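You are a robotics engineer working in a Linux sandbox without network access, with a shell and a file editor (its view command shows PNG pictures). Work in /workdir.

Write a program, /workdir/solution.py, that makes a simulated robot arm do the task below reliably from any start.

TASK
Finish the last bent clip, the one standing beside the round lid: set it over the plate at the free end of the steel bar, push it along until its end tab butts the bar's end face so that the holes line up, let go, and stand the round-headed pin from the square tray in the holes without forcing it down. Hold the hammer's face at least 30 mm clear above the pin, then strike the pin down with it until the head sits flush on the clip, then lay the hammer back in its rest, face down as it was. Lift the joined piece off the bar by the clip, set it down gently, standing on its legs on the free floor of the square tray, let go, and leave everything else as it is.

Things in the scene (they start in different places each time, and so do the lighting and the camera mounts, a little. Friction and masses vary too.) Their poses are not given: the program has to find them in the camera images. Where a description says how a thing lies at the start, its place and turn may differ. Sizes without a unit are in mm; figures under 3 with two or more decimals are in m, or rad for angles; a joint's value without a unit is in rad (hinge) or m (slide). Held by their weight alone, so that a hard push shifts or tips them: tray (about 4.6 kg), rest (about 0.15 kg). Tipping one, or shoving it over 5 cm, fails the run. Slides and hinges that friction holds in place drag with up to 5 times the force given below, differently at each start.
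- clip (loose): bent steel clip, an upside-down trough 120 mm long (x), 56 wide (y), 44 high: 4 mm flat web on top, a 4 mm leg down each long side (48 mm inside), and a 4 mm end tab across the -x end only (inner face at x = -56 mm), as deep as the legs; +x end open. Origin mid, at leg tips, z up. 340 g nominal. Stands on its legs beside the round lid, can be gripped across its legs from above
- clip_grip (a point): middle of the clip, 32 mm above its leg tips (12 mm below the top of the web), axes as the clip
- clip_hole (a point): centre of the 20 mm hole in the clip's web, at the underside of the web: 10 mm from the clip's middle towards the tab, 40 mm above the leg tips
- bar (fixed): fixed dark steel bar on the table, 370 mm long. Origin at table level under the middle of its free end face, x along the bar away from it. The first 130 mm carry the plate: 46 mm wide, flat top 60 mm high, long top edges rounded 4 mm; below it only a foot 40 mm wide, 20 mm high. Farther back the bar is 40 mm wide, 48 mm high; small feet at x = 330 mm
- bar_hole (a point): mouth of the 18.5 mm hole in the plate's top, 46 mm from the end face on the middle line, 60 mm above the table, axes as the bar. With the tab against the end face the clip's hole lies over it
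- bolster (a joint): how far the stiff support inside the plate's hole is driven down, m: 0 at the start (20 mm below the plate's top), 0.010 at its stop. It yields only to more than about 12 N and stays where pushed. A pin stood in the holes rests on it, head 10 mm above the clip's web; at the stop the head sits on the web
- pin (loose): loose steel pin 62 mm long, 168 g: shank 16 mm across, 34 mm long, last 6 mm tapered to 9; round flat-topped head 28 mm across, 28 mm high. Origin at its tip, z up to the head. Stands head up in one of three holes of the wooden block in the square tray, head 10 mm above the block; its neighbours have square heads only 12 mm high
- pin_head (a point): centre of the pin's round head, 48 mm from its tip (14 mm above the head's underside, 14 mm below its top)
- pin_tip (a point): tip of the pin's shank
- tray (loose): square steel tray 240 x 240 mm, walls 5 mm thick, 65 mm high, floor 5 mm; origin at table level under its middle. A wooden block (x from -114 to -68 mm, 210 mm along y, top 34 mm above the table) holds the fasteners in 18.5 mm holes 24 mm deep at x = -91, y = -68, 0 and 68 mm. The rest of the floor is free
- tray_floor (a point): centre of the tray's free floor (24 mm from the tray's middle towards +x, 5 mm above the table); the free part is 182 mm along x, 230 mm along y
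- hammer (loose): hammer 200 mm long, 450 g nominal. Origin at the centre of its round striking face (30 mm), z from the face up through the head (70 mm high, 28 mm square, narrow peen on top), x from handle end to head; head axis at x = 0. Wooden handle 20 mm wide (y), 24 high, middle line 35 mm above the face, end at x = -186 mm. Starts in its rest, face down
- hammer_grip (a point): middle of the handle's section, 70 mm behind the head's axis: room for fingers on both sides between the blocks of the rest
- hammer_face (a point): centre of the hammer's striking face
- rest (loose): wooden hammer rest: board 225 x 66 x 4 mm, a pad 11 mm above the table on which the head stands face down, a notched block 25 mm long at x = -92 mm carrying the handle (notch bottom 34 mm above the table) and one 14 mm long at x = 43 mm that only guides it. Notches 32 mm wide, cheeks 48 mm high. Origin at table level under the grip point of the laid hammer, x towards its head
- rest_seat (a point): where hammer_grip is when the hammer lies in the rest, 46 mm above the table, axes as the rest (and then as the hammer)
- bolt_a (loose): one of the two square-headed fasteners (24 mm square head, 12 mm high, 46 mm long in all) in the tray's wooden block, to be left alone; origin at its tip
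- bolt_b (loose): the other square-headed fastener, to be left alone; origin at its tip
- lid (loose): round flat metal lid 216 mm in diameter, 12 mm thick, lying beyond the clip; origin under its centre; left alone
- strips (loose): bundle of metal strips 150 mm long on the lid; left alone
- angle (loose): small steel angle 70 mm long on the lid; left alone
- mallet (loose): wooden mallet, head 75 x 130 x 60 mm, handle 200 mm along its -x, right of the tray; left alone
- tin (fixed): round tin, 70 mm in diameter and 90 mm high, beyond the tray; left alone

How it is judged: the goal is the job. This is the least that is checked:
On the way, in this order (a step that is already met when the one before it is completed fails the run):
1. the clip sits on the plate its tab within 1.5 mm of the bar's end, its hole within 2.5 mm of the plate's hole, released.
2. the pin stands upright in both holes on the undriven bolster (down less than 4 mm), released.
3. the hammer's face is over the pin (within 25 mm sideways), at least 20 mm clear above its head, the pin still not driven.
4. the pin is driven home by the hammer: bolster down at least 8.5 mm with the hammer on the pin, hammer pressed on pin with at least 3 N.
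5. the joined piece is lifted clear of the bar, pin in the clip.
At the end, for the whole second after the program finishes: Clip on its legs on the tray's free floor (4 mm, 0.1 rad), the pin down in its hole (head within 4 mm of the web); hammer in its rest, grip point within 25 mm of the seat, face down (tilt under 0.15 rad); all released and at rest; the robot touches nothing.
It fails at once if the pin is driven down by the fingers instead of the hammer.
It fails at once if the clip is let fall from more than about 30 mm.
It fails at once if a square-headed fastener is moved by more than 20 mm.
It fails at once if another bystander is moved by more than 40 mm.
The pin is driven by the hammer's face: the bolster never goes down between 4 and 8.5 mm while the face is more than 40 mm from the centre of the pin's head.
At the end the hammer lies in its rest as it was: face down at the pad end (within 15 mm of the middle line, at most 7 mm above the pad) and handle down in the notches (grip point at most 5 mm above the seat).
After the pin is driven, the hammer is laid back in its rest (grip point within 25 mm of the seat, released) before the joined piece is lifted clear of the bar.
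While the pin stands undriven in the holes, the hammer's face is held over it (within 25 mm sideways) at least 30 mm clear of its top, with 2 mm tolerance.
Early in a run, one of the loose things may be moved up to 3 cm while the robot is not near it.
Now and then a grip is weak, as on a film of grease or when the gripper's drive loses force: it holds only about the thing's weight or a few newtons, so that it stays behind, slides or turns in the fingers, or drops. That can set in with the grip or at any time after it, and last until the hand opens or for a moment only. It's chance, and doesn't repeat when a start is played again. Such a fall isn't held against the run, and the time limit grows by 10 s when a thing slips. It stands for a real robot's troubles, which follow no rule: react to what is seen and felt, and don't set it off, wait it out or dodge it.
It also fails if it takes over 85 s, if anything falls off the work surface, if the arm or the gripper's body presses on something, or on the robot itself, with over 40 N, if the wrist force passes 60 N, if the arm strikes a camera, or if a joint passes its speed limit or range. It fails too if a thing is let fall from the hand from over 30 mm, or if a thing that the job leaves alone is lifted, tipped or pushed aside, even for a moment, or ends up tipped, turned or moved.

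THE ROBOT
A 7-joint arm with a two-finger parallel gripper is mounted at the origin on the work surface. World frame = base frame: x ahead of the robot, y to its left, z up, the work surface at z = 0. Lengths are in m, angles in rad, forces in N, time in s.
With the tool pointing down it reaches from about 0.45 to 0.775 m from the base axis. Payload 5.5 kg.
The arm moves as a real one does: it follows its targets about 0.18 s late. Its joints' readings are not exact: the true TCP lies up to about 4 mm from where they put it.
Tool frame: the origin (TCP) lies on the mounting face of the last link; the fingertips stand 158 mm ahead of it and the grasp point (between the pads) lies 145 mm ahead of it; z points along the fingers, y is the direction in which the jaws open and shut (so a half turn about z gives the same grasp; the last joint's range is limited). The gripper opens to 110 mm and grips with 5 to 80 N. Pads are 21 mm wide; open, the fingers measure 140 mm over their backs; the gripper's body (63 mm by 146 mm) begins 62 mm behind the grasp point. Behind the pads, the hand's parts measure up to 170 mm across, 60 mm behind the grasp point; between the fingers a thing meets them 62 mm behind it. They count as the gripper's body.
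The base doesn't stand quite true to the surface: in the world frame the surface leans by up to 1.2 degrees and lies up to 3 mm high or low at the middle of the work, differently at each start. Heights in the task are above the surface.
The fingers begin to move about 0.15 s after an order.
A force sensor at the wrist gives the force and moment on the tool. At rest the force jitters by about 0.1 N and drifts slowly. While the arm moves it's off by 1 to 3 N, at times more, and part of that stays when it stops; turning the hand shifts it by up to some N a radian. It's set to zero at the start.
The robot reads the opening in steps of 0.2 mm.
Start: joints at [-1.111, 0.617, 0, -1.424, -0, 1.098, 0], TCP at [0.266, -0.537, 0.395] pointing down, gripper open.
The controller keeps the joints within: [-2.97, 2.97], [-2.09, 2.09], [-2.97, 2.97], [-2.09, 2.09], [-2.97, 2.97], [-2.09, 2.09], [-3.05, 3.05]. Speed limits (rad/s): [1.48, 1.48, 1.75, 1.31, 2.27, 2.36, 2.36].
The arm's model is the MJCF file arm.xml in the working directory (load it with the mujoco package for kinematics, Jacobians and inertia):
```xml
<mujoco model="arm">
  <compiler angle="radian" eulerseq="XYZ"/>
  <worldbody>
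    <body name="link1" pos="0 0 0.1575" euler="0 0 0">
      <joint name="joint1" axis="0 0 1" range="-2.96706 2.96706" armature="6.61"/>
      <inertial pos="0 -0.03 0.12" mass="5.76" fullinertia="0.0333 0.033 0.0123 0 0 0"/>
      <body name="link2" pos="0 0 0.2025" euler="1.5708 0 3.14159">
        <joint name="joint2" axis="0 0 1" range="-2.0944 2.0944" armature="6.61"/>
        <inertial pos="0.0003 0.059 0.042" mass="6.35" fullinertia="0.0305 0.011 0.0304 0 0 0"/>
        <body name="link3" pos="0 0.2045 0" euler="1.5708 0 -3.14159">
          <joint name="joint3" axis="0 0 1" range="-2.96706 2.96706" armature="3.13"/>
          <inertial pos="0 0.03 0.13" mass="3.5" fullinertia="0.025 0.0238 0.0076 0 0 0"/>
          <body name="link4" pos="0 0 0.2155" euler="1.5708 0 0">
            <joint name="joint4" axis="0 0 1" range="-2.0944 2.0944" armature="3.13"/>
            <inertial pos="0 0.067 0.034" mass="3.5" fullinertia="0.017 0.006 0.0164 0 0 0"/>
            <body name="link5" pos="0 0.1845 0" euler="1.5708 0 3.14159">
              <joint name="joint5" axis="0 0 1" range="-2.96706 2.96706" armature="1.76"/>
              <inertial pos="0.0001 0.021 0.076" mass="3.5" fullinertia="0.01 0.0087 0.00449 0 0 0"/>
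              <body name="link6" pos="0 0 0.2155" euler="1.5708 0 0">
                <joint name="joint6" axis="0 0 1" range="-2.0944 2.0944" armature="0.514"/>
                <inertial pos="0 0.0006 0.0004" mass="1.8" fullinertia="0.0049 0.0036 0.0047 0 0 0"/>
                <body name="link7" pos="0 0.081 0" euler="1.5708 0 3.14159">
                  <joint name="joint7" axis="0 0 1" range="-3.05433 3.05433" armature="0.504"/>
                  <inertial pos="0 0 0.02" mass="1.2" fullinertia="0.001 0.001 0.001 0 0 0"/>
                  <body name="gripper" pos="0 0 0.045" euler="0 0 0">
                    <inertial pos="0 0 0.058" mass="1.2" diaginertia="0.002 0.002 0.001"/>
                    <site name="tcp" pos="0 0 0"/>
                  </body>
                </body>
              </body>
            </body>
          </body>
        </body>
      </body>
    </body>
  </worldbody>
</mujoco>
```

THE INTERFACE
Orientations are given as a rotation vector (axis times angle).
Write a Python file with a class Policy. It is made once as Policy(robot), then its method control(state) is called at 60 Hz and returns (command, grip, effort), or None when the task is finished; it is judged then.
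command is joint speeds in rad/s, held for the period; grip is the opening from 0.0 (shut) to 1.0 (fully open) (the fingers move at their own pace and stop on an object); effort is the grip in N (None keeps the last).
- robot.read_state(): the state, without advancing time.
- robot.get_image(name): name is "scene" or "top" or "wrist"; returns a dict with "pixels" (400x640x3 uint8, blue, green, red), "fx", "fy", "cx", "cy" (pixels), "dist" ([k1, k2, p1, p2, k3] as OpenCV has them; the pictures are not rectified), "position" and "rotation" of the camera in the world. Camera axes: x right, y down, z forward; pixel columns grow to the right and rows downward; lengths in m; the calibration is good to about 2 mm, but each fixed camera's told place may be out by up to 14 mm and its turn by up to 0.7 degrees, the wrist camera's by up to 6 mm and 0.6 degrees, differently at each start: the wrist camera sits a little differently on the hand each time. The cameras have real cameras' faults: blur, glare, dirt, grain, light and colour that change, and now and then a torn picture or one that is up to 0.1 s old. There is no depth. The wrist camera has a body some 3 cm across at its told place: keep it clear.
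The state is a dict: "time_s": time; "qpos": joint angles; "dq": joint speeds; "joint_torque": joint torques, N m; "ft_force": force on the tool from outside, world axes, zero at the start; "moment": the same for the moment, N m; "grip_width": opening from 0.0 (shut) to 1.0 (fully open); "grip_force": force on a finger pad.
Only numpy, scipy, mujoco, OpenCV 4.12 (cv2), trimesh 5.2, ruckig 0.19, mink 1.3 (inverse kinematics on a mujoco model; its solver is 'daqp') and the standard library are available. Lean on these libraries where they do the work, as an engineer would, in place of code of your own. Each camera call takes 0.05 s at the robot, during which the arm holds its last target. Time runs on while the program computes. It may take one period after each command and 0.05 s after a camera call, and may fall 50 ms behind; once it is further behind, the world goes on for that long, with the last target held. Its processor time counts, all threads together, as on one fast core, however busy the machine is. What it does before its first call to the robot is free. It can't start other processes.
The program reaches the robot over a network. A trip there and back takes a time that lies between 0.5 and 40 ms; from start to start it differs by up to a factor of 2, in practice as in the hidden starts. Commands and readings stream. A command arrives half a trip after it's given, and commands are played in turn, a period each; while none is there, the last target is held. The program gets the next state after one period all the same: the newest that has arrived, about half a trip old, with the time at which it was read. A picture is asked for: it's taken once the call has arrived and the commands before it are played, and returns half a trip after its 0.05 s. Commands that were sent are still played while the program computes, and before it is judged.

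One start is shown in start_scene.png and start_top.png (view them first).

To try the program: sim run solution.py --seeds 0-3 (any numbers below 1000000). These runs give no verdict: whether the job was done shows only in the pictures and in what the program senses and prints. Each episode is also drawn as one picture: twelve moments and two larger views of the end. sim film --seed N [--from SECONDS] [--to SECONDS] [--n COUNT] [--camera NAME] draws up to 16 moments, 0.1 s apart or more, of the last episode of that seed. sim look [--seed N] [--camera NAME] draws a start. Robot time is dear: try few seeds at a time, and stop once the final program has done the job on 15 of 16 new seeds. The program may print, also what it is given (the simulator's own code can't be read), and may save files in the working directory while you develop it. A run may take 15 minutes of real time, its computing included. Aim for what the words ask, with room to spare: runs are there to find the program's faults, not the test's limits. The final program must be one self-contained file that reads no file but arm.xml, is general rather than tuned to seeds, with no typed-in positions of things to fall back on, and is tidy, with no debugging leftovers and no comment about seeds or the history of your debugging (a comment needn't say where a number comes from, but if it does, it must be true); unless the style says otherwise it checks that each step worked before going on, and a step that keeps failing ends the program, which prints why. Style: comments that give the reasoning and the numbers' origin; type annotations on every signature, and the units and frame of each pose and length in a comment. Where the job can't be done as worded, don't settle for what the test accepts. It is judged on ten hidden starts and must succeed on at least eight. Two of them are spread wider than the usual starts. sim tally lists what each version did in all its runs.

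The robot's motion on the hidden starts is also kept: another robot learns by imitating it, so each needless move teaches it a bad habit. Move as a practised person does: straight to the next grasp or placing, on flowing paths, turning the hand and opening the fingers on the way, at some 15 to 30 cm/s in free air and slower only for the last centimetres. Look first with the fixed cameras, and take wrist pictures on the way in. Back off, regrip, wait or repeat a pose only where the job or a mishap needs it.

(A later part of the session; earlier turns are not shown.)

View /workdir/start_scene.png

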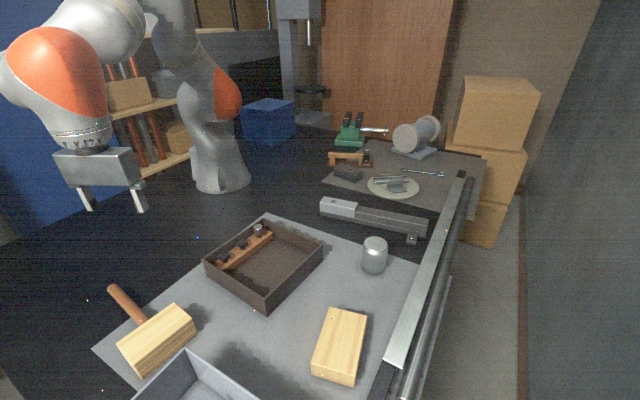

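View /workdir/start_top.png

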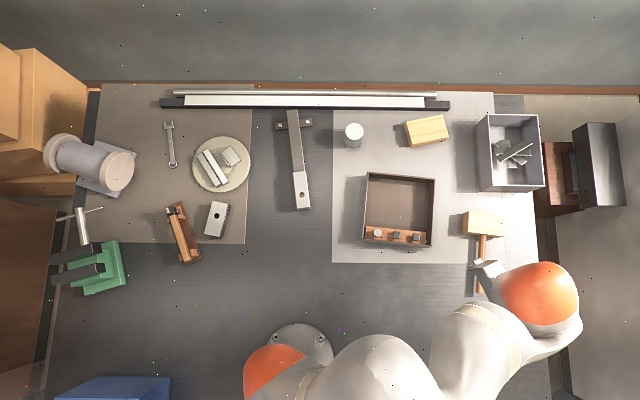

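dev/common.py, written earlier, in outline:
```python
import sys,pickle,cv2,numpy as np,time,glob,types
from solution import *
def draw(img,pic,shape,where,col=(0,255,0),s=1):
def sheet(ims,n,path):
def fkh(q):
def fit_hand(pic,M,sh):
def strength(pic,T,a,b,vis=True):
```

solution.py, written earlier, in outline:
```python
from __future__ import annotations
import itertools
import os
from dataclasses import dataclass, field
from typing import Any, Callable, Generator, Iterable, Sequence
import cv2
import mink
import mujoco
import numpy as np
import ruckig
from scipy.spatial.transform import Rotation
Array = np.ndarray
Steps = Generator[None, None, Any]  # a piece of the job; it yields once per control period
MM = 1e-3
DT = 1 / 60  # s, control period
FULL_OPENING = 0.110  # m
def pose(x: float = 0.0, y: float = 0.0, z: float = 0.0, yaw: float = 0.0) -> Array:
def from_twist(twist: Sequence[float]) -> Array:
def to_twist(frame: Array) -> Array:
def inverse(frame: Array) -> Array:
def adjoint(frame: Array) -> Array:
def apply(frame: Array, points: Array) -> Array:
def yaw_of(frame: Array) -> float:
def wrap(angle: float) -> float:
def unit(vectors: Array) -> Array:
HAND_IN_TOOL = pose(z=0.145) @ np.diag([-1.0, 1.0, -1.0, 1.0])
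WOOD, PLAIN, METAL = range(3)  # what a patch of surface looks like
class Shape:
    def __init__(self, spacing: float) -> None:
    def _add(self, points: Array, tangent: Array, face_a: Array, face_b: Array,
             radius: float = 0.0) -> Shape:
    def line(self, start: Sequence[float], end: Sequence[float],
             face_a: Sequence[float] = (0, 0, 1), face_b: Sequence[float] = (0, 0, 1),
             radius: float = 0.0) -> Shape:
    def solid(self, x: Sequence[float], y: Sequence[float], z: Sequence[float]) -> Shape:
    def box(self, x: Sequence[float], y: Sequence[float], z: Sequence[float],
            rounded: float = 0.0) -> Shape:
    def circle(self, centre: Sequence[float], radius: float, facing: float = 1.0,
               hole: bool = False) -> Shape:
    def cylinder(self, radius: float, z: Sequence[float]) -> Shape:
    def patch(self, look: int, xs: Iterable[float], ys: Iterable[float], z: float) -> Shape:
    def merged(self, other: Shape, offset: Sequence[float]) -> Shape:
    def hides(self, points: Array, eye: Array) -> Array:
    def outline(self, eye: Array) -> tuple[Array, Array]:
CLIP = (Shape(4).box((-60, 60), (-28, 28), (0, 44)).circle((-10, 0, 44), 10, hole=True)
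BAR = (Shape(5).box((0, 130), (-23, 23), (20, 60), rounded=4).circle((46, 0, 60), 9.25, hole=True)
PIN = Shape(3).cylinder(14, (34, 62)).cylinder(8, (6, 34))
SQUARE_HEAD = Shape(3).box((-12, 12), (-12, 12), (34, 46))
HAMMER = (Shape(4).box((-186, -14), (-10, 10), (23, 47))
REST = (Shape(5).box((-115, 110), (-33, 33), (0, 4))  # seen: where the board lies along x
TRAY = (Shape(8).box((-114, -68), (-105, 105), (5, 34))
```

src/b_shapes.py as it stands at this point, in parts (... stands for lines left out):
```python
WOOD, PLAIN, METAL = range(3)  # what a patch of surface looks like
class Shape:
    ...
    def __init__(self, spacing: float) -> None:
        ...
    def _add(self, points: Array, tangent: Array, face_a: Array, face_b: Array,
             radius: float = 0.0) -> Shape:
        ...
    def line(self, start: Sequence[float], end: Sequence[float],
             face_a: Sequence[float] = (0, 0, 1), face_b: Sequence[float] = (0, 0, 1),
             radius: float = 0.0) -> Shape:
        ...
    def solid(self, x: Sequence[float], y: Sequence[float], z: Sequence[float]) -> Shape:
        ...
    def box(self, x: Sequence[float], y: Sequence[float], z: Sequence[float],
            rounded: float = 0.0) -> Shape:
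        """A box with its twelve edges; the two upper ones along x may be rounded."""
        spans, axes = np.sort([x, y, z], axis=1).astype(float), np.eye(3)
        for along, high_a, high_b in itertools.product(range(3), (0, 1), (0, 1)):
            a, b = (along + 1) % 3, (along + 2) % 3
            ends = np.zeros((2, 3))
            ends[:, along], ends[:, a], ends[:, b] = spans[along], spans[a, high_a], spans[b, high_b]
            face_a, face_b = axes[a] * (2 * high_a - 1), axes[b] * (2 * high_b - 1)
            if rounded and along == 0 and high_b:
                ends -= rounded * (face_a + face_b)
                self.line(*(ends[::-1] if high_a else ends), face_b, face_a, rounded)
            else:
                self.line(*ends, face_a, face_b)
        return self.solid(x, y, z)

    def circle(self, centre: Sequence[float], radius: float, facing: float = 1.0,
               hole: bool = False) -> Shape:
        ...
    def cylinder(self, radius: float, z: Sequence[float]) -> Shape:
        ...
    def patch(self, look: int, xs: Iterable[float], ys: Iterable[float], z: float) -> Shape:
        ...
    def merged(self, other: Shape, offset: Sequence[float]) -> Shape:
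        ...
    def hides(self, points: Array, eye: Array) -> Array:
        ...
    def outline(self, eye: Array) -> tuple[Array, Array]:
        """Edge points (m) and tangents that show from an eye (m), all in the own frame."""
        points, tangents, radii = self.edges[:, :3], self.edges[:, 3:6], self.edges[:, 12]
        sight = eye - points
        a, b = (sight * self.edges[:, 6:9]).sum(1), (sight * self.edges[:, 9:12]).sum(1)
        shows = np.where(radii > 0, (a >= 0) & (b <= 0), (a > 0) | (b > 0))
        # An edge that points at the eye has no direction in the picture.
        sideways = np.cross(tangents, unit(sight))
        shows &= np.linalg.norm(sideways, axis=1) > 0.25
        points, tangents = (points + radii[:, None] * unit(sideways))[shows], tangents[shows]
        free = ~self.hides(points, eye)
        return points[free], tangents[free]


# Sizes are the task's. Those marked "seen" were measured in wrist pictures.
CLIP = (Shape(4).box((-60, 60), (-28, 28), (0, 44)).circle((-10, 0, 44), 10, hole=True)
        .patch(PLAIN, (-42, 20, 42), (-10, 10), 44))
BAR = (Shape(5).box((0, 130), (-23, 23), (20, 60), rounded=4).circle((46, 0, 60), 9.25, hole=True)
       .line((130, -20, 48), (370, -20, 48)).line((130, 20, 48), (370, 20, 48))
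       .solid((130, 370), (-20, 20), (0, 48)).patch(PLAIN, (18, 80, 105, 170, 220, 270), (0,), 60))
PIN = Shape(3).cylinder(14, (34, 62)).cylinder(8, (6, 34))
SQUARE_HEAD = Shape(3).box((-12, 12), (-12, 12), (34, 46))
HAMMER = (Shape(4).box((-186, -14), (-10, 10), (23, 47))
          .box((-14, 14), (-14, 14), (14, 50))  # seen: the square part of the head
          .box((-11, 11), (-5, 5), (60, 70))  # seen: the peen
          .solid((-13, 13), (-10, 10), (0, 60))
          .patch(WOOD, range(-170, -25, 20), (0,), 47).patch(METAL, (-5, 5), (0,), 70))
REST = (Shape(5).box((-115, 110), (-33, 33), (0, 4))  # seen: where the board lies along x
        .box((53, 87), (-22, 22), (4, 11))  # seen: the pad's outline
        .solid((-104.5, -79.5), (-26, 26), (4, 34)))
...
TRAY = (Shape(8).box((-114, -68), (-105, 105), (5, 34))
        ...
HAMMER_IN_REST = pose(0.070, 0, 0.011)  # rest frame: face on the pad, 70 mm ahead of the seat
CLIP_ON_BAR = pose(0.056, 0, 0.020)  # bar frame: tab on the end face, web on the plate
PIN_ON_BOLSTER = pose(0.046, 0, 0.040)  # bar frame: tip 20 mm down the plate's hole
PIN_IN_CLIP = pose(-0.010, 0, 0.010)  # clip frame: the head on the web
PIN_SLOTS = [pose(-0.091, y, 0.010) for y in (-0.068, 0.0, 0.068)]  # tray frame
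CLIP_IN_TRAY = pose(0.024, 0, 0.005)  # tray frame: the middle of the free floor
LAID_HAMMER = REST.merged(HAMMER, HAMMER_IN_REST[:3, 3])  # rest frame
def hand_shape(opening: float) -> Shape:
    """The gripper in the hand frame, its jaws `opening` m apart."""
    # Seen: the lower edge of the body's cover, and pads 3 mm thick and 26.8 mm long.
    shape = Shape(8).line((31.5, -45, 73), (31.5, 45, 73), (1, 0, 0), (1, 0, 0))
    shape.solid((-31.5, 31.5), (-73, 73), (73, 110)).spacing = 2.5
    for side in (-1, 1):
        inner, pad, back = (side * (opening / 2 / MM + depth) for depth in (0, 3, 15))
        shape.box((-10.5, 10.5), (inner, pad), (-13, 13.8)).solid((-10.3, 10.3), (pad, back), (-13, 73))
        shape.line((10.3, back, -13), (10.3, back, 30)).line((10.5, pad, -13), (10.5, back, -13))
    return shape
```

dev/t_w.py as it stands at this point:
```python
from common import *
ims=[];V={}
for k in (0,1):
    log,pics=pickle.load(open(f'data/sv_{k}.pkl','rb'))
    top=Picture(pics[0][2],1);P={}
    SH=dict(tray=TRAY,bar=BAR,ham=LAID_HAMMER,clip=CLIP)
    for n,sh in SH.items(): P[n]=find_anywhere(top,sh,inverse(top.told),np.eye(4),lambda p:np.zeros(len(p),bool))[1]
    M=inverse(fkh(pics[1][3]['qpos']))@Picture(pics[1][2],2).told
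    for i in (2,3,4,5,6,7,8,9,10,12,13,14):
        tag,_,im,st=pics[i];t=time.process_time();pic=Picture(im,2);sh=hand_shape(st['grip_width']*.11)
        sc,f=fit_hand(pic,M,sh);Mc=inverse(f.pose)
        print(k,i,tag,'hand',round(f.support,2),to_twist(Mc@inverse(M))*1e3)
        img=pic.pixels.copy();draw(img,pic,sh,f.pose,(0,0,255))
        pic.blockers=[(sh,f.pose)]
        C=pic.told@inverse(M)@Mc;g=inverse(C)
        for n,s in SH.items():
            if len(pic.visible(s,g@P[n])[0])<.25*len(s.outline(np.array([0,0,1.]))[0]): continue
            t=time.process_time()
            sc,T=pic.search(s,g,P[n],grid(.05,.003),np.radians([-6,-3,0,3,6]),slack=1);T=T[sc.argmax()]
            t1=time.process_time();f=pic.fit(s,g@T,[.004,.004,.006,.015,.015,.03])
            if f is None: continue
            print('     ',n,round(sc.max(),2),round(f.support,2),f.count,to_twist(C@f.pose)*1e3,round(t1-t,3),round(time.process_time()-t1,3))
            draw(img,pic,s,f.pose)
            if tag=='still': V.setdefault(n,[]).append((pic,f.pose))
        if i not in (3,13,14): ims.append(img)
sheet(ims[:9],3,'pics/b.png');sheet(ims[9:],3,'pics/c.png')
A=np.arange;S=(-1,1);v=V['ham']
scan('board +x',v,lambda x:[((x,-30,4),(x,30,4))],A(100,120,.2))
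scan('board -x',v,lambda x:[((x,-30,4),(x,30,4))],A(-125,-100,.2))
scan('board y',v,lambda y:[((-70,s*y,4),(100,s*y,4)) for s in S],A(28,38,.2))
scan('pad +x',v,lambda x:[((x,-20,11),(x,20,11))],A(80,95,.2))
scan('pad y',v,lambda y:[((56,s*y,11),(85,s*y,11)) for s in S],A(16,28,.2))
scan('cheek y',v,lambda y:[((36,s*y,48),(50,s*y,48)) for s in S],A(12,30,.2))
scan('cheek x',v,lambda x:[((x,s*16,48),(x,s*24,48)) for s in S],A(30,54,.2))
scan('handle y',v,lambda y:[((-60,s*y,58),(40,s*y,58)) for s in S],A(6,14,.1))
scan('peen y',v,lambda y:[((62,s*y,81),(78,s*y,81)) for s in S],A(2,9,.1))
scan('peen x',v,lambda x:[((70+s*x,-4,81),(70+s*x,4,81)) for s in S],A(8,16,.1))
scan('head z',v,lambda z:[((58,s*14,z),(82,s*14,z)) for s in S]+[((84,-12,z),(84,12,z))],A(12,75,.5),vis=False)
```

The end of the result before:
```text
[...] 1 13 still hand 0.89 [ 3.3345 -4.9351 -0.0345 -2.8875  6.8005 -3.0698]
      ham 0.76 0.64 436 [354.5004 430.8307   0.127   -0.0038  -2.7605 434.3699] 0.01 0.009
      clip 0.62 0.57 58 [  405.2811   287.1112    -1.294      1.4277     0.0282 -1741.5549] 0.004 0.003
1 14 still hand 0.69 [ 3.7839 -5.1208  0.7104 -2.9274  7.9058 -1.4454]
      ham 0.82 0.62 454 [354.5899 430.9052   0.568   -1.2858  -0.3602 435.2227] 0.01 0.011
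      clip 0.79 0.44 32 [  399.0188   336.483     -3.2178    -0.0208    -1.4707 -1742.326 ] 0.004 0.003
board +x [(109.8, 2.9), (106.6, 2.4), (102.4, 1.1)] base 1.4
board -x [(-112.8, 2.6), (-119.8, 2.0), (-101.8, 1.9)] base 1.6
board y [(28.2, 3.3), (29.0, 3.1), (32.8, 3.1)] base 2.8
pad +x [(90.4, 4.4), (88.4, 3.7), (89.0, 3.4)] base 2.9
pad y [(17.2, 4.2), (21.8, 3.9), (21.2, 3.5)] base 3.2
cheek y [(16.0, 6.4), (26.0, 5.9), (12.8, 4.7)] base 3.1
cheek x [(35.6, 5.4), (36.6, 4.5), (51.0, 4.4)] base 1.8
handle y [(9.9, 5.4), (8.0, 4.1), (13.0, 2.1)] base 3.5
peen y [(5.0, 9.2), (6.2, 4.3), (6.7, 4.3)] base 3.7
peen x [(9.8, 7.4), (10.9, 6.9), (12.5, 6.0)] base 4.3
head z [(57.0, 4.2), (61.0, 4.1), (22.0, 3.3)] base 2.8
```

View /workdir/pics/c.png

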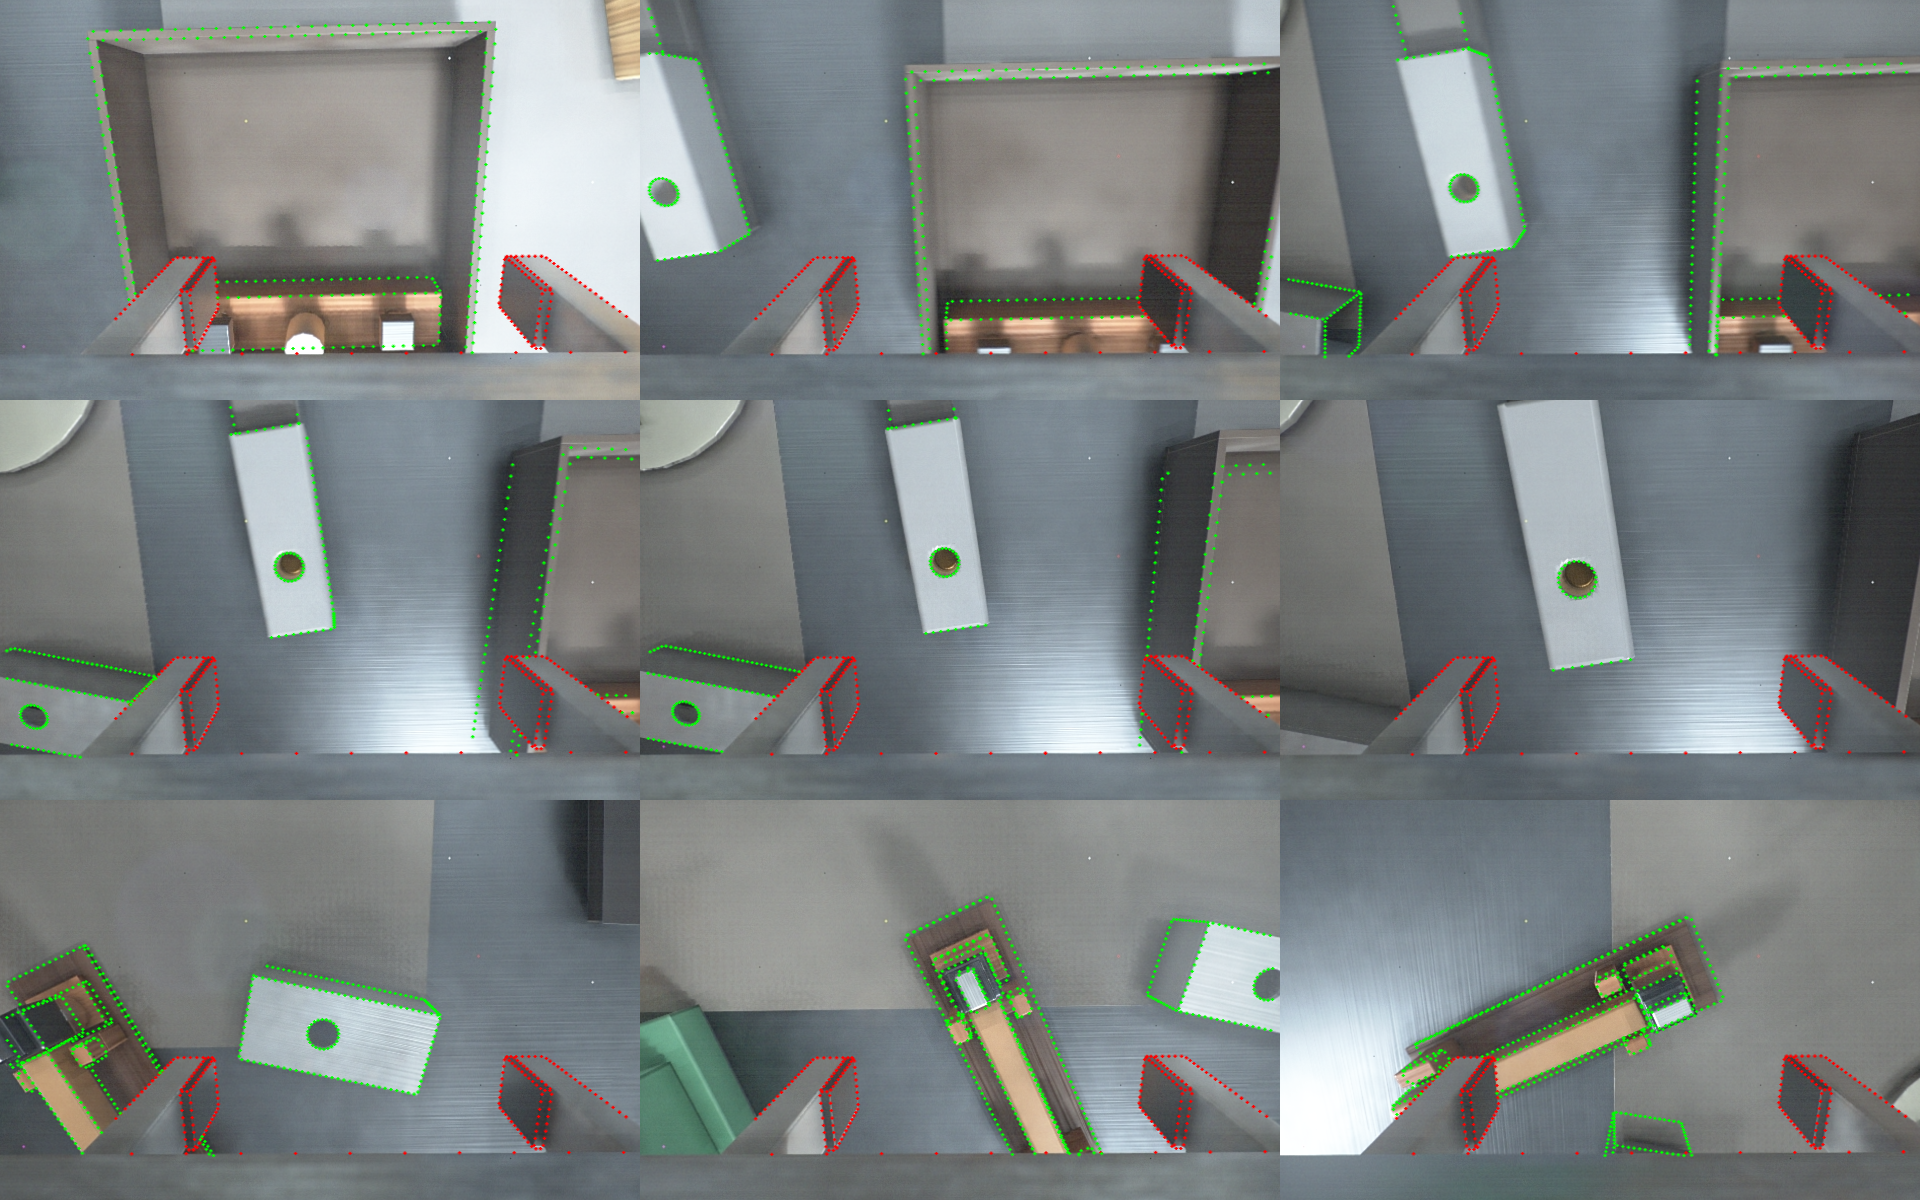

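```bash
cd /workdir; python - <<'E'
s=open('src/b_shapes.py').read()
s=s.replace('''                self.line(*ends, face_a, face_b)
        return self.solid(x, y, z)
''','''                self.line(*ends, face_a, face_b)
        if rounded:
            self.solid(x, spans[1] + [rounded, -rounded], z)
        return self.solid(x, y, spans[2] - [0, rounded])
''').replace("(31.5, -45, 73), (31.5, 45, 73)","(31.5, -45, 73.7), (31.5, 45, 73.7)").replace("(73, 110)","(73.7, 110)")
s=s.replace("(-14, 14), (14, 50))","(-14, 14), (11, 46))").replace(".box((-11, 11), (-5, 5), (60, 70))",".box((-10, 10), (-5, 5), (60, 70))")
open('src/b_shapes.py','w').write(s)
s=open('dev/t_w.py').read()
s=s.replace("if tag=='still':","if tag=='still' and f.support>.5 and i<13:")
s=s.replace("sc,T=pic.search(s,g,P[n],","sc,T=pic.search(s,g,pose(z=.004*(k==0))@P[n],")
s+='''
scan('pad -x',v,lambda x:[((x,-20,11),(x,20,11))],A(45,60,.2))
scan('head y',v,lambda y:[((58,s*y,57),(82,s*y,57)) for s in S],A(10,18,.1))
scan('head x',v,lambda x:[((70+x,-12,57),(70+x,12,57))],A(10,18,.1),vis=False)
scan('handle end',v,lambda x:[((x,-8,58),(x,8,58))],A(-125,-90,.2),vis=False)
ims=[]
for pic,T in v:
    img=cv2.resize(pic.pixels,None,fx=4,fy=4,interpolation=cv2.INTER_CUBIC);draw(img,pic,LAID_HAMMER,T,s=4)
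    u,w=(pic.project(apply(T,[.06,0,.04]))*4).astype(int);u=max(u,320);ims.append(img[w-320:w+320,u-320:u+320])
sheet(ims,3,'pics/a.png')
'''
open('dev/t_w.py','w').write(s)
E
export OMP_NUM_THREADS=1; python dev/t_w.py | grep -v -e hand\  -e tray
```

View /workdir/pics/a.png

```text
      bar 0.88 0.78 125 [ 442.5318   78.5993    9.1043   -2.3234    3.6751 -147.9109] 0.005 0.004
      bar 0.89 0.77 121 [ 441.999    79.7356    7.0753   -6.6777    9.1476 -144.1299] 0.005 0.004
      clip 0.64 0.63 86 [  389.8992   177.2098     5.4245    -1.4811     5.7722 -1993.1061] 0.007 0.004
      bar 0.94 0.9 115 [ 442.0803   79.9342    5.7576    0.1841    3.6429 -137.7534] 0.006 0.004
      clip 0.59 0.91 82 [  391.244    176.0173     7.1778     0.5757    17.802  -2006.8698] 0.005 0.003
      bar 0.96 0.86 115 [ 442.5788   79.867     5.1024    2.4527    4.3265 -132.5125] 0.005 0.004
      clip 0.5 0.58 79 [  389.7271   177.401      8.3622     5.8064     6.0366 -2079.2689] 0.005 0.003
      bar 0.88 0.9 109 [ 442.5058   80.0374    5.6385    2.6425    6.3075 -137.1691] 0.005 0.004
      clip 0.6 0.83 48 [  391.205    176.2998     5.7318     1.2888     4.6569 -2006.9923] 0.005 0.003
      ham 0.61 0.52 321 [ 373.9619  362.1804    5.6838   12.311     1.724  -159.1432] 0.009 0.009
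      clip 0.84 0.88 176 [  391.3513   175.3376     4.933     -8.8718    25.3207 -2009.691 ] 0.005 0.004
      ham 0.47 0.37 397 [ 376.6144  365.888     0.3338  -24.1972   -8.8579 -160.0554] 0.009 0.009
      ham 0.54 0.32 308 [ 373.5569  368.2597    2.1741   -4.4824   -7.7774 -228.222 ] 0.009 0.009
      ham 0.56 0.39 288 [ 387.386   368.811     4.5461   -4.7827   -1.0464 -241.4124] 0.011 0.009
      ham 0.54 0.44 235 [ 380.0595  369.7137    3.9977   -2.9426   -0.7256 -236.8471] 0.009 0.008
      bar 0.9 0.59 86 [479.0228  71.1802  -0.0924   1.087   10.7195 133.1472] 0.005 0.004
      bar 0.84 0.58 122 [479.828   71.3272  -1.2273   1.6538   4.7561 135.4817] 0.005 0.004
      clip 0.74 0.52 61 [  404.549    266.5928    -1.889     -0.4125     1.4722 -1800.6219] 0.004 0.003
      bar 0.85 0.85 108 [480.5274  70.9462  -1.0184   4.0781   5.6515 143.5094] 0.005 0.004
      clip 0.72 0.7 106 [  407.5071   266.4556     2.2547    -1.5531    11.2541 -1796.2178] 0.004 0.004
      bar 0.85 0.93 73 [480.8167  70.6887  -0.7737  -0.0518   1.994  142.2359] 0.005 0.004
      clip 0.7 0.74 96 [  408.8149   266.0912     3.5875    12.135     10.6777 -1808.1308] 0.005 0.004
      bar 0.83 0.98 59 [481.562   70.4998   0.0187  -0.9539   3.0109 140.7077] 0.005 0.003
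      ham 0.76 0.54 241 [351.0051 435.2123  -2.7498  10.3371  -0.2995 411.8134] 0.01 0.009
      clip 0.68 0.8 153 [  408.4432   267.2241     0.275    -15.4085    15.0522 -1788.2076] 0.005 0.004
      ham 0.86 0.63 323 [353.1608 431.9068   2.1583   7.9375  13.8445 428.4854] 0.01 0.009
      clip 0.45 0.78 90 [  410.6182   266.1358     0.7204    -9.5599    -2.5598 -1780.2045] 0.005 0.004
      ham 0.68 0.63 378 [354.7249 431.3457  -0.1415   3.5342  -8.4487 434.648 ] 0.01 0.01
      clip 0.59 0.52 62 [  404.7325   288.834     -1.6289     1.3027    -0.9731 -1749.093 ] 0.005 0.004
      ham 0.76 0.64 426 [354.6007 431.6101   1.0109   1.7308  -7.0734 436.0284] 0.009 0.01
      clip 0.62 0.48 61 [  402.0067   290.3143     0.2033    -0.9291     2.9327 -1789.3134] 0.005 0.003
      ham 0.84 0.59 450 [354.3122 431.2748   0.8429   2.1111   2.4085 433.3635] 0.009 0.009
      clip 0.78 0.33 27 [  399.6699   337.1005    -1.2366     0.106     -0.6323 -1746.0426] 0.004 0.003
board +x [(106.6, 3.1), (108.6, 2.9), (111.2, 2.7)] base 1.0
board -x [(-112.6, 6.0), (-102.6, 2.8), (-103.4, 2.5)] base 1.6
board y [(32.6, 3.5), (33.6, 3.5), (35.6, 3.5)] base 2.8
pad +x [(90.6, 6.2), (87.4, 3.4), (86.6, 3.2)] base 2.6
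pad y [(22.0, 4.5), (24.0, 3.2), (17.2, 3.0)] base 2.7
cheek y [(16.0, 6.6), (25.8, 6.1), (12.6, 4.6)] base 3.0
cheek x [(35.6, 6.7), (49.4, 5.5), (52.8, 2.6)] base 2.0
handle y [(10.0, 7.4), (7.9, 4.3), (13.3, 2.1)] base 3.6
peen y [(5.1, 10.0), (6.9, 4.4), (2.8, 2.0)] base 3.7
peen x [(9.8, 7.3), (10.9, 6.7), (12.3, 5.6)] base 4.3
head z [(61.5, 5.6), (57.0, 4.8), (34.5, 3.6)] base 3.1
pad -x [(54.0, 4.3), (49.8, 3.8), (46.6, 3.5)] base 2.8
head y [(13.8, 5.3), (15.6, 3.5), (14.7, 3.4)] base 3.0
head x [(14.3, 5.4), (12.1, 5.2), (15.6, 3.7)] base 3.6
handle end [(-117.2, 3.2), (-116.2, 3.0), (-115.8, 3.0)] base 1.4
```

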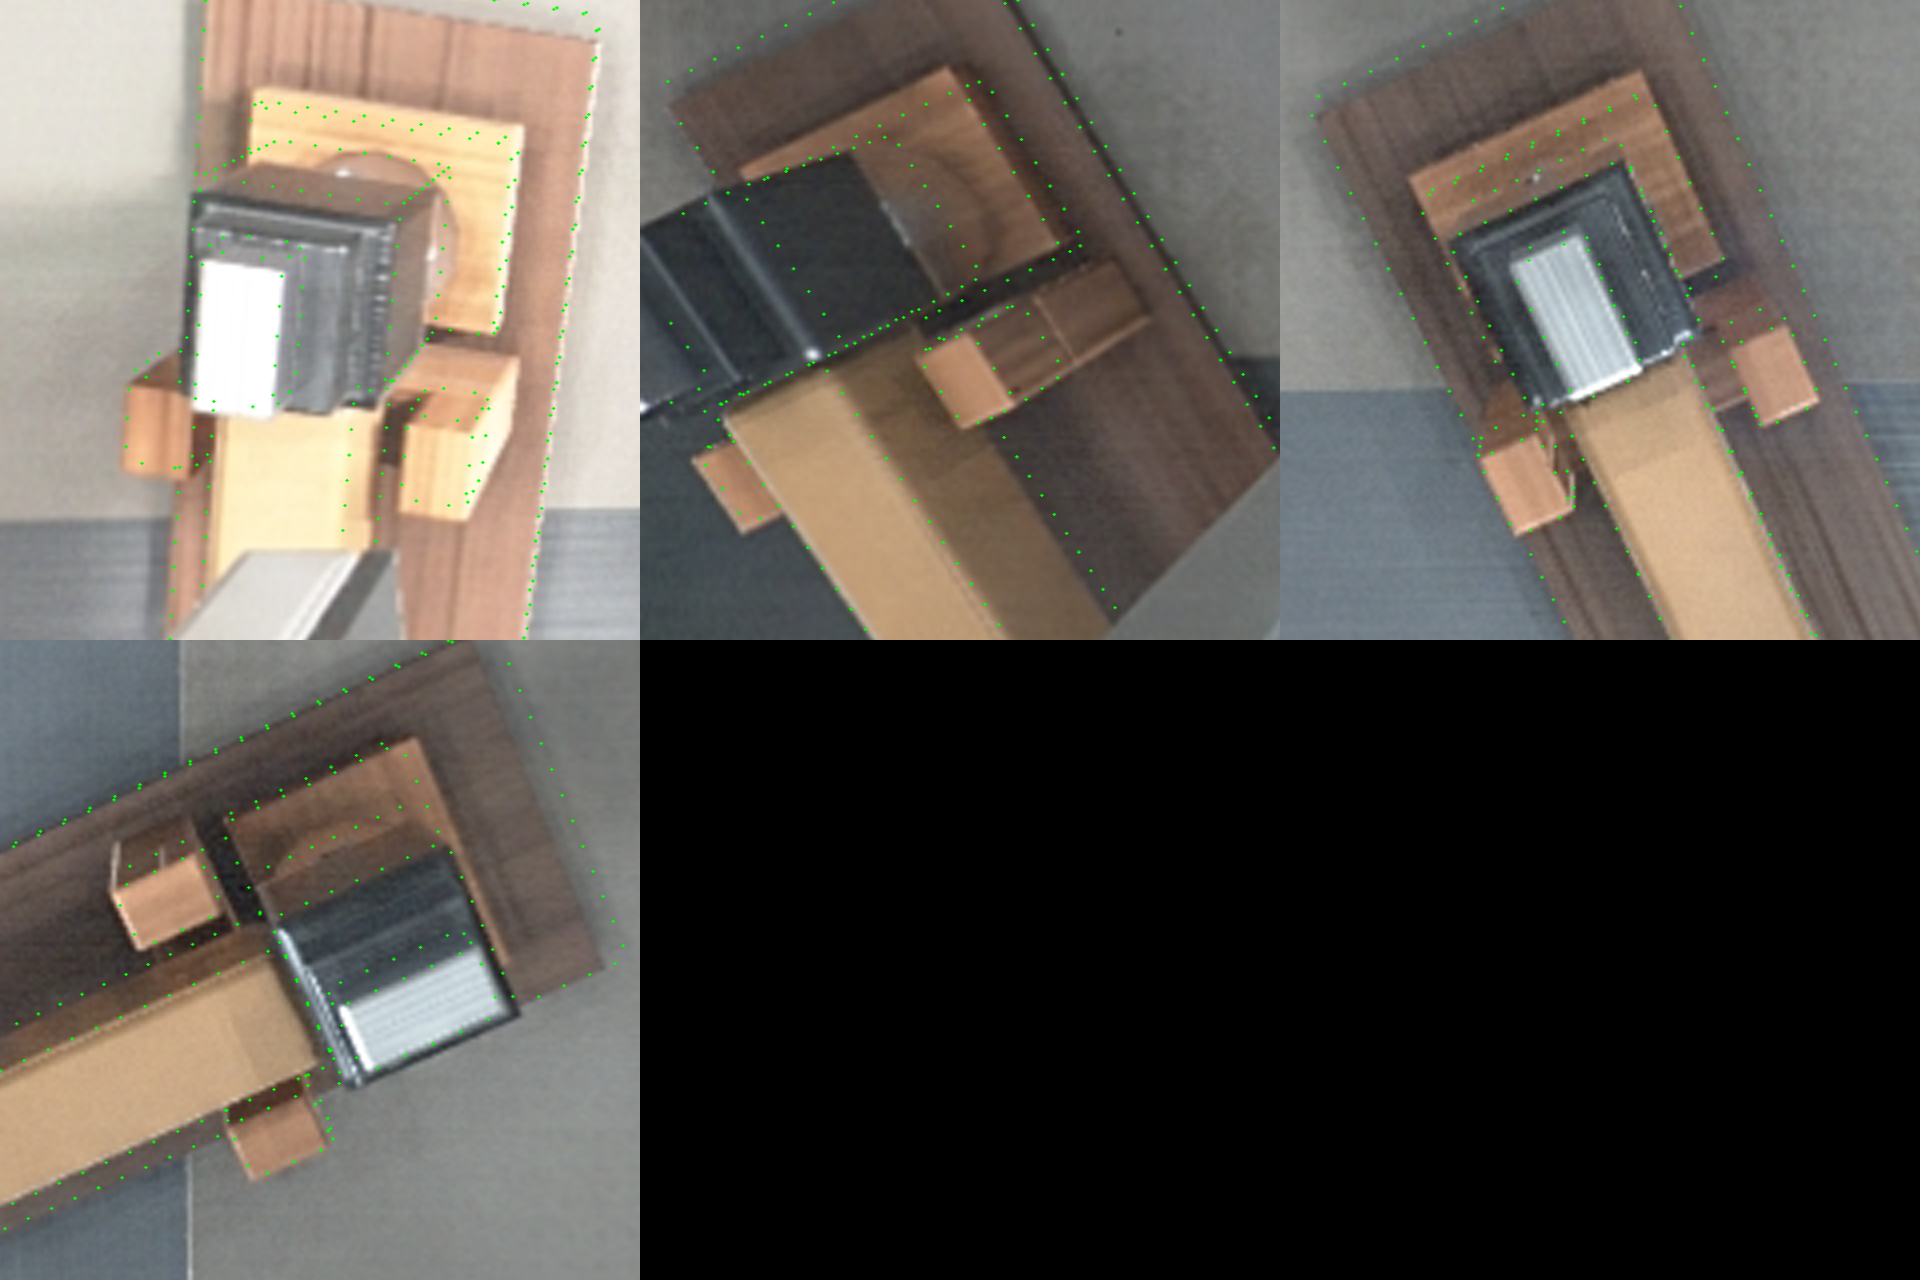

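```bash
cd /workdir; python - <<'E'
s=open('src/b_shapes.py').read()
i=s.index('HAMMER = (');j=s.index('        .solid((-104.5')
s=s[:i]+'''HAMMER = (Shape(4).box((-186, -14), (-10, 10), (23, 47), rounded=2)
          .box((-14, 14), (-14, 14), (20, 50))  # seen: the height of the head's square part
          .box((-11, 11), (-5, 5), (60, 70))  # seen: the peen
          .solid((-12.5, 12.5), (-10, 10), (0, 60))
          .patch(WOOD, range(-170, -25, 20), (0,), 47).patch(METAL, (-5, 5), (0,), 70))
REST = (Shape(5).box((-118, 107), (-33, 33), (0, 4))  # seen: where the board lies along x
        .box((54, 90), (-22, 22), (4, 11))  # seen: the pad's outline
'''+s[j:]
open('src/b_shapes.py','w').write(s)
E
cat > src/d_scene.py <<'E'

# ---------------------------------------------------------------------------- the estimate

# Standard deviations of twists (m, rad).
MOUNT_SPREAD = (0.004,) * 3 + (0.006,) * 3  # the task: told to 6 mm and 0.6 degrees
TABLE_SPREAD = (1e-6, 1e-6, 0.003, 0.012, 0.012, 1e-6)  # the task: 3 mm, and 1.2 degrees of lean
STANDING = (0.01, 0.01, 0.0012, 0.002, 0.002, 0.1)  # on the table, bar the arm's own errors
GRIPPED = (0.004, 0.0004, 0.004, 0.004, 0.04, 0.004)  # flat pads fix y and two of the turns
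VIEW_NOISE = (0.0005,) * 3 + (0.003,) * 3  # what no number of edge points averages away
HAND_VIEW_NOISE = (0.00025,) * 3 + (0.003,) * 3  # less, as the arm's errors do not enter
TABLE_PIVOT = pose(0.6)  # world frame: the middle of the arm's reach, about which the lean is taken


@dataclass
class Thing:
    """Where one thing is believed to be."""
    shape: Shape
    nominal: Array  # hand frame while held, table frame otherwise
    held: bool
    slot: slice  # of the unknowns: the twist that follows the nominal pose
    seen: bool  # by the wrist camera, since it came to lie there


@dataclass
class Sighting:
    """One fit as whitened linear equations: rows @ unknowns[columns] + lag * age = values."""
    columns: Array
    rows: Array
    lag: Array  # per second of the picture's age
    values: Array


class Scene:
    """A least-squares estimate of the camera's mount, the table and every thing's pose."""

    def __init__(self, told_mount: Array) -> None:
        """told_mount: the wrist camera in the hand frame, as the robot tells it."""
        self.told_mount = told_mount
        self.unknowns = np.zeros(12)  # twists: mount, table, then one for each placing of a thing
        self.spreads = np.r_[MOUNT_SPREAD, TABLE_SPREAD]
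        self.things: dict[str, Thing] = {}
        self.sightings: list[Sighting] = []

    @property
    def mount(self) -> Array:
        """The wrist camera in the hand frame."""
        return self.told_mount @ from_twist(self.unknowns[:6])

    @property
    def table(self) -> Array:
        """The table frame in the world frame."""
        return TABLE_PIVOT @ from_twist(self.unknowns[6:12]) @ inverse(TABLE_PIVOT)

    def place(self, name: str, shape: Shape, nominal: Array, held: bool = False,
              spread: Sequence[float] = STANDING, seen: bool = True) -> None:
        """Start afresh on a thing's pose (hand frame if held, else table frame)."""
        first = len(self.unknowns)
        self.unknowns, self.spreads = np.r_[self.unknowns, np.zeros(6)], np.r_[self.spreads, spread]
        self.things[name] = Thing(shape, nominal, held, slice(first, first + 6), seen)

    def local(self, name: str) -> Array:
        """A thing's pose in the hand frame if it is held, else in the table frame."""
        thing = self.things[name]
        return thing.nominal @ from_twist(self.unknowns[thing.slot])

    def world(self, name: str, hand: Array | None = None) -> Array:
        """A thing's pose in the world frame; for a held one, give the hand's (world frame)."""
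        return (hand if self.things[name].held else self.table) @ self.local(name)

    def add(self, name: str | None, fit: Fit, hand: Array, velocity: Array) -> None:
        """Take in a fit of a thing, or of the fingers (no name).

        hand: world frame, when the picture was asked for. velocity: its twist per second.
        """
        camera = hand @ self.mount
        world = hand if name is None else self.world(name, hand)
        expected = inverse(camera) @ world
        by_camera = -adjoint(inverse(expected))
        blocks, columns, lag, noise = [by_camera], np.arange(6), np.zeros(6), HAND_VIEW_NOISE
        if name is not None:
            thing = self.things[name]
            blocks.append(np.eye(6))
            columns = np.r_[columns, thing.slot]
            if not thing.held:
                blocks.append(adjoint(inverse(world) @ self.table @ TABLE_PIVOT))
                columns = np.r_[columns, 6:12]
                lag, noise = -by_camera @ adjoint(inverse(self.mount)) @ velocity, VIEW_NOISE
        rows = np.hstack(blocks)
        covariance = np.linalg.inv(fit.information + np.eye(6))  # + 1 keeps unseen turns finite
        values = (rows @ self.unknowns[columns] + to_twist(inverse(expected) @ fit.pose)
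                  + covariance @ fit.pull)
        whiten = np.linalg.inv(np.linalg.cholesky(covariance + np.diag(np.square(noise))))
        self.sightings.append(Sighting(columns, whiten @ rows, whiten @ lag, whiten @ values))

    def solve(self) -> None:
        """Weigh all sightings together. Reweighting lets the odd false fit count for little,
        and lets the odd picture be old (up to 0.1 s, says the task) while most are fresh."""
        count, size = len(self.sightings), len(self.unknowns)
        rows = np.zeros((count, 6, size))
        for block, sighting in zip(rows, self.sightings):
            block[:, sighting.columns] = sighting.rows
        lags = np.array([sighting.lag for sighting in self.sightings])
        values = np.array([sighting.values for sighting in self.sightings])
        trust, age_spread = np.ones(count), np.full(count, 0.02)  # s
        for _ in range(4):
            # Each age is solved for within its own sighting, which leaves a 6x6 weight.
            gain = lags / (age_spread ** -2 + (lags * lags).sum(1))[:, None]
            weights = np.eye(6) - lags[:, :, None] * gain[:, None, :]
            weighted = (trust[:, None, None] * weights @ rows).reshape(-1, size)
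            self.unknowns = np.linalg.solve(weighted.T @ rows.reshape(-1, size) + np.diag(self.spreads ** -2),
                                            weighted.T @ values.ravel())
            misses = values - rows @ self.unknowns
            ages = (gain * misses).sum(1)
            age_spread = np.hypot(0.004, 1.5 * np.maximum(ages, 0))
            trust = 1 / (1 + np.einsum("ni,nij,nj->n", misses, weights, misses) / 15)

E
cat > src/e_arm.py <<'E'

# ---------------------------------------------------------------------------- the arm

SPEED_LIMITS = np.array([1.48, 1.48, 1.75, 1.31, 2.27, 2.36, 2.36])  # rad/s, the task's
CRUISE = 0.27  # m/s sideways in free air
CLIMB = 0.20  # m/s up and down in free air
ARM_LAG = 0.18  # s, the task's


class Axes:
    """Jerk-limited motion of a few coordinates that arrive together."""

    def __init__(self, start: Sequence[float], speeds: Sequence[float], pushes: Sequence[float]) -> None:
        """speeds, pushes: the usual limits of speed and acceleration, in m or rad, and s."""
        self.speeds, self.pushes = np.array(speeds), np.array(pushes)
        self.generator = ruckig.Ruckig(len(start), DT)
        self.input, self.output = ruckig.InputParameter(len(start)), ruckig.OutputParameter(len(start))
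        self.input.synchronization = ruckig.Synchronization.Phase
        self.reset(start)

    @property
    def position(self) -> Array:
        return np.array(self.input.current_position)

    @property
    def velocity(self) -> Array:
        return np.array(self.input.current_velocity)

    def reset(self, position: Sequence[float]) -> None:
        """Stand at a position at once."""
        self.input.current_position = list(position)
        self.input.current_velocity = self.input.current_acceleration = [0.0] * len(position)
        self.aim(position)

    def _limit(self, vigour: float) -> None:
        self.input.max_acceleration = list(self.pushes * vigour)
        self.input.max_jerk = list(self.pushes * 7 * vigour ** 1.5)

    def aim(self, target: Sequence[float], speed: float | None = None, vigour: float = 1.0) -> None:
        """Head for a position and stop there; vigour scales the accelerations."""
        self.input.control_interface = ruckig.ControlInterface.Position
        self.input.target_position, self.input.target_velocity = list(target), [0.0] * len(target)
        self.input.max_velocity = list(self.speeds if speed is None else self.speeds * speed / self.speeds[0])
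        self._limit(vigour)

    def run(self, velocity: Sequence[float]) -> None:
        """Take up a velocity."""
        self.input.control_interface = ruckig.ControlInterface.Velocity
        self.input.target_velocity = list(velocity)
        self._limit(2.0)

    def time_left(self) -> float:
        """Seconds until the aim is reached."""
        trajectory = ruckig.Trajectory(len(self.speeds))
        self.generator.calculate(self.input, trajectory)
        return trajectory.duration

    def step(self) -> None:
        self.generator.update(self.input, self.output)
        self.output.pass_to_input(self.input)


class Arm:
    """Leads the hand along smooth paths. Height and sideways motion are planned apart, so
    that a rise, a traverse and a descent can flow into each other."""

    def __init__(self) -> None:
        beside = os.path.join(os.path.dirname(os.path.abspath(globals().get("__file__", "."))), "arm.xml")
        self.model = mujoco.MjModel.from_xml_path("arm.xml" if os.path.exists("arm.xml") else beside)
        self.model.jnt_range[:] = np.sign(self.model.jnt_range) * (np.abs(self.model.jnt_range) - 0.02)
        self.data = mujoco.MjData(self.model)
        self.joints = mink.Configuration(self.model)  # the targets that the robot follows
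        self.reach = mink.FrameTask("tcp", "site", position_cost=1.0, orientation_cost=0.3)
        self.posture = mink.PostureTask(self.model, cost=[0, 0, 0.003, 0, 0, 0, 0], gain=0.1)
        self.limits = [mink.ConfigurationLimit(self.model), mink.VelocityLimit(
            self.model, {f"joint{i + 1}": 0.85 * limit for i, limit in enumerate(SPEED_LIMITS)})]

    def start(self, joints: Array) -> None:
        self.joints.update(joints)
        place = self.coordinates(self.measure(joints, np.zeros(7))[0])
        self.plan = Axes(place[:5], (CRUISE, CRUISE, 1.6, 0.8, 0.8), (0.8, 0.8, 4.0, 3.0, 3.0))
        self.lift = Axes(place[5:], (CLIMB,), (0.8,))

    def measure(self, joints: Array, speeds: Array) -> tuple[Array, Array]:
        """The hand's pose (world frame) and its twist per second, from joint readings."""
        self.data.qpos[:] = joints
        mujoco.mj_kinematics(self.model, self.data)
        mujoco.mj_comPos(self.model, self.data)
        tool, jacobian = np.eye(4), np.zeros((6, 7))
        tool[:3, :3], tool[:3, 3] = self.data.site_xmat[0].reshape(3, 3), self.data.site_xpos[0]
        hand = tool @ HAND_IN_TOOL
        mujoco.mj_jac(self.model, self.data, jacobian[:3], jacobian[3:], hand[:3, 3].copy(),
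                      self.model.site_bodyid[0])
        return hand, ((jacobian @ speeds).reshape(2, 3) @ hand[:3, :3]).ravel()

    @staticmethod
    def coordinates(hand: Array, near_yaw: float | None = None) -> Array:
        """(x, y, yaw, lean about world x, lean about world y, z) of a hand pose (world frame).

        The last joint stands at about (bearing - yaw), so of the yaws a full turn apart the
        one within half a turn of the bearing is taken, or near_yaw's if that is barely beyond.
        """
        axis = np.cross([0, 0, 1], hand[:3, 2])
        lean = unit(axis) * np.arctan2(np.linalg.norm(axis), hand[2, 2])
        yaw, bearing = yaw_of(from_twist(np.r_[0, 0, 0, -lean]) @ hand), np.arctan2(hand[1, 3], hand[0, 3])
        yaw = bearing + wrap(yaw - bearing)
        if near_yaw is not None and abs(near_yaw + wrap(yaw - near_yaw) - bearing) < np.pi + 0.2:
            yaw = near_yaw + wrap(yaw - near_yaw)
        return np.array([hand[0, 3], hand[1, 3], yaw, lean[0], lean[1], hand[2, 3]])

    @property
    def reference(self) -> Array:
        """Where the hand is being led, world frame; it gets there ARM_LAG later."""
        x, y, yaw, lean_x, lean_y = self.plan.position
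        return from_twist([x, y, self.lift.position[0], lean_x, lean_y, 0]) @ pose(yaw=yaw)

    def aim(self, hand: Array, speed: float | None = None) -> None:
        """Head straight for a nearby pose (world frame)."""
        place = self.coordinates(hand, self.plan.position[2])
        self.plan.aim(place[:5], speed)
        self.lift.aim(place[5:], speed)

    def glide(self, velocity: Array, turn: float = 0.0) -> None:
        """Move at a velocity (m/s, world frame) and turn about the vertical (rad/s)."""
        self.plan.run([velocity[0], velocity[1], turn, 0.0, 0.0])
        self.lift.run(velocity[2:])

    def halt(self, hand: Array) -> None:
        """Stop at a pose (world frame) at once, dropping the lead that the targets have on it."""
        place = self.coordinates(hand, self.plan.position[2])
        self.plan.reset(place[:5])
        self.lift.reset(place[5:])

    def step(self) -> Array:
        """Advance one period; returns the joint speeds, rad/s."""
        self.plan.step()
        self.lift.step()
        self.reach.set_target(mink.SE3.from_matrix(self.reference @ inverse(HAND_IN_TOOL)))
        # The last joint ends just short of half a turn; swinging the elbow makes up the rest.
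        x, y, yaw = self.plan.position[:3]
        twist = np.arctan2(y, x) - yaw
        self.posture.set_target(np.eye(7)[2] * ELBOW_SIGN * np.sign(twist) * 0.6 * max(abs(twist) - 2.5, 0))
        speeds = mink.solve_ik(self.joints, [self.reach, self.posture], DT, "daqp", damping=1e-9,
                               limits=self.limits)
        self.joints.integrate_inplace(speeds, DT)
        return speeds

ELBOW_SIGN = -1
E
cat > dev/t_arm.py <<'E'
from common import *
import solution
for sg in (-1,1):
  solution.ELBOW_SIGN=sg
  for yaw in (3.3,-3.3):
    a=Arm();a.start(np.array([-1.111, 0.617, 0, -1.424, -0, 1.098, 0]))
    a.plan.aim([.5,-.1,-.2+yaw,0,0]);a.lift.aim([.03]);t=time.process_time();vm=0;em=0
    for i in range(400):
        v=a.step();vm=np.maximum(vm,abs(v)/SPEED_LIMITS);e=to_twist(inverse(a.reference)@fkh(a.joints.q));em=np.maximum(em,abs(e))
    print(sg,yaw,a.joints.q,vm,em*1e3,e*1e3,(time.process_time()-t)/400)
E
OMP_NUM_THREADS=1 python dev/t_arm.py
```

```text
-1 3.3 [-0.5577  0.8887  0.4784 -1.7896 -0.6544  0.6276 -2.786 ] [0.2609 0.2013 0.3937 0.3504 0.4183 0.2316 0.5583] [0.0603 0.0317 0.0195 0.0188 0.0986 0.0335] [-0.  0.  0.  0.  0. -0.] 0.0002730139199999999
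-1 -3.3 [ 0.1652  0.8896 -0.4816 -1.7896  0.6582  0.6288  2.7884] [0.8379 0.2284 0.5206 0.5054 0.5628 0.2679 0.85  ] [0.0729 0.1019 0.0339 0.046  0.1736 0.0747] [-0. -0. -0. -0.  0.  0.] 0.0002744619975000001
1 3.3 [-0.3735  0.8367  0.2308 -1.7896 -0.3293  0.5531 -3.0343] [0.5776 0.2013 0.5773 0.3504 0.6618 0.2316 0.8287] [0.0919 0.0317 0.04   0.0374 0.2038 0.0335] [ 0.0001  0.0006 -0.0007  0.0122  0.0016 -0.0065] 0.00027641305999999974
1 -3.3 [-0.0177  0.8373 -0.2356 -1.7896  0.3359  0.554   3.0343] [0.85   0.2284 0.6382 0.5054 0.7292 0.2679 0.85  ] [0.0785 0.1019 0.0497 0.6069 0.2906 0.3005] [ 0.0001 -0.0006 -0.0007 -0.0123  0.0016  0.0066] 0.0003342526300000001
```

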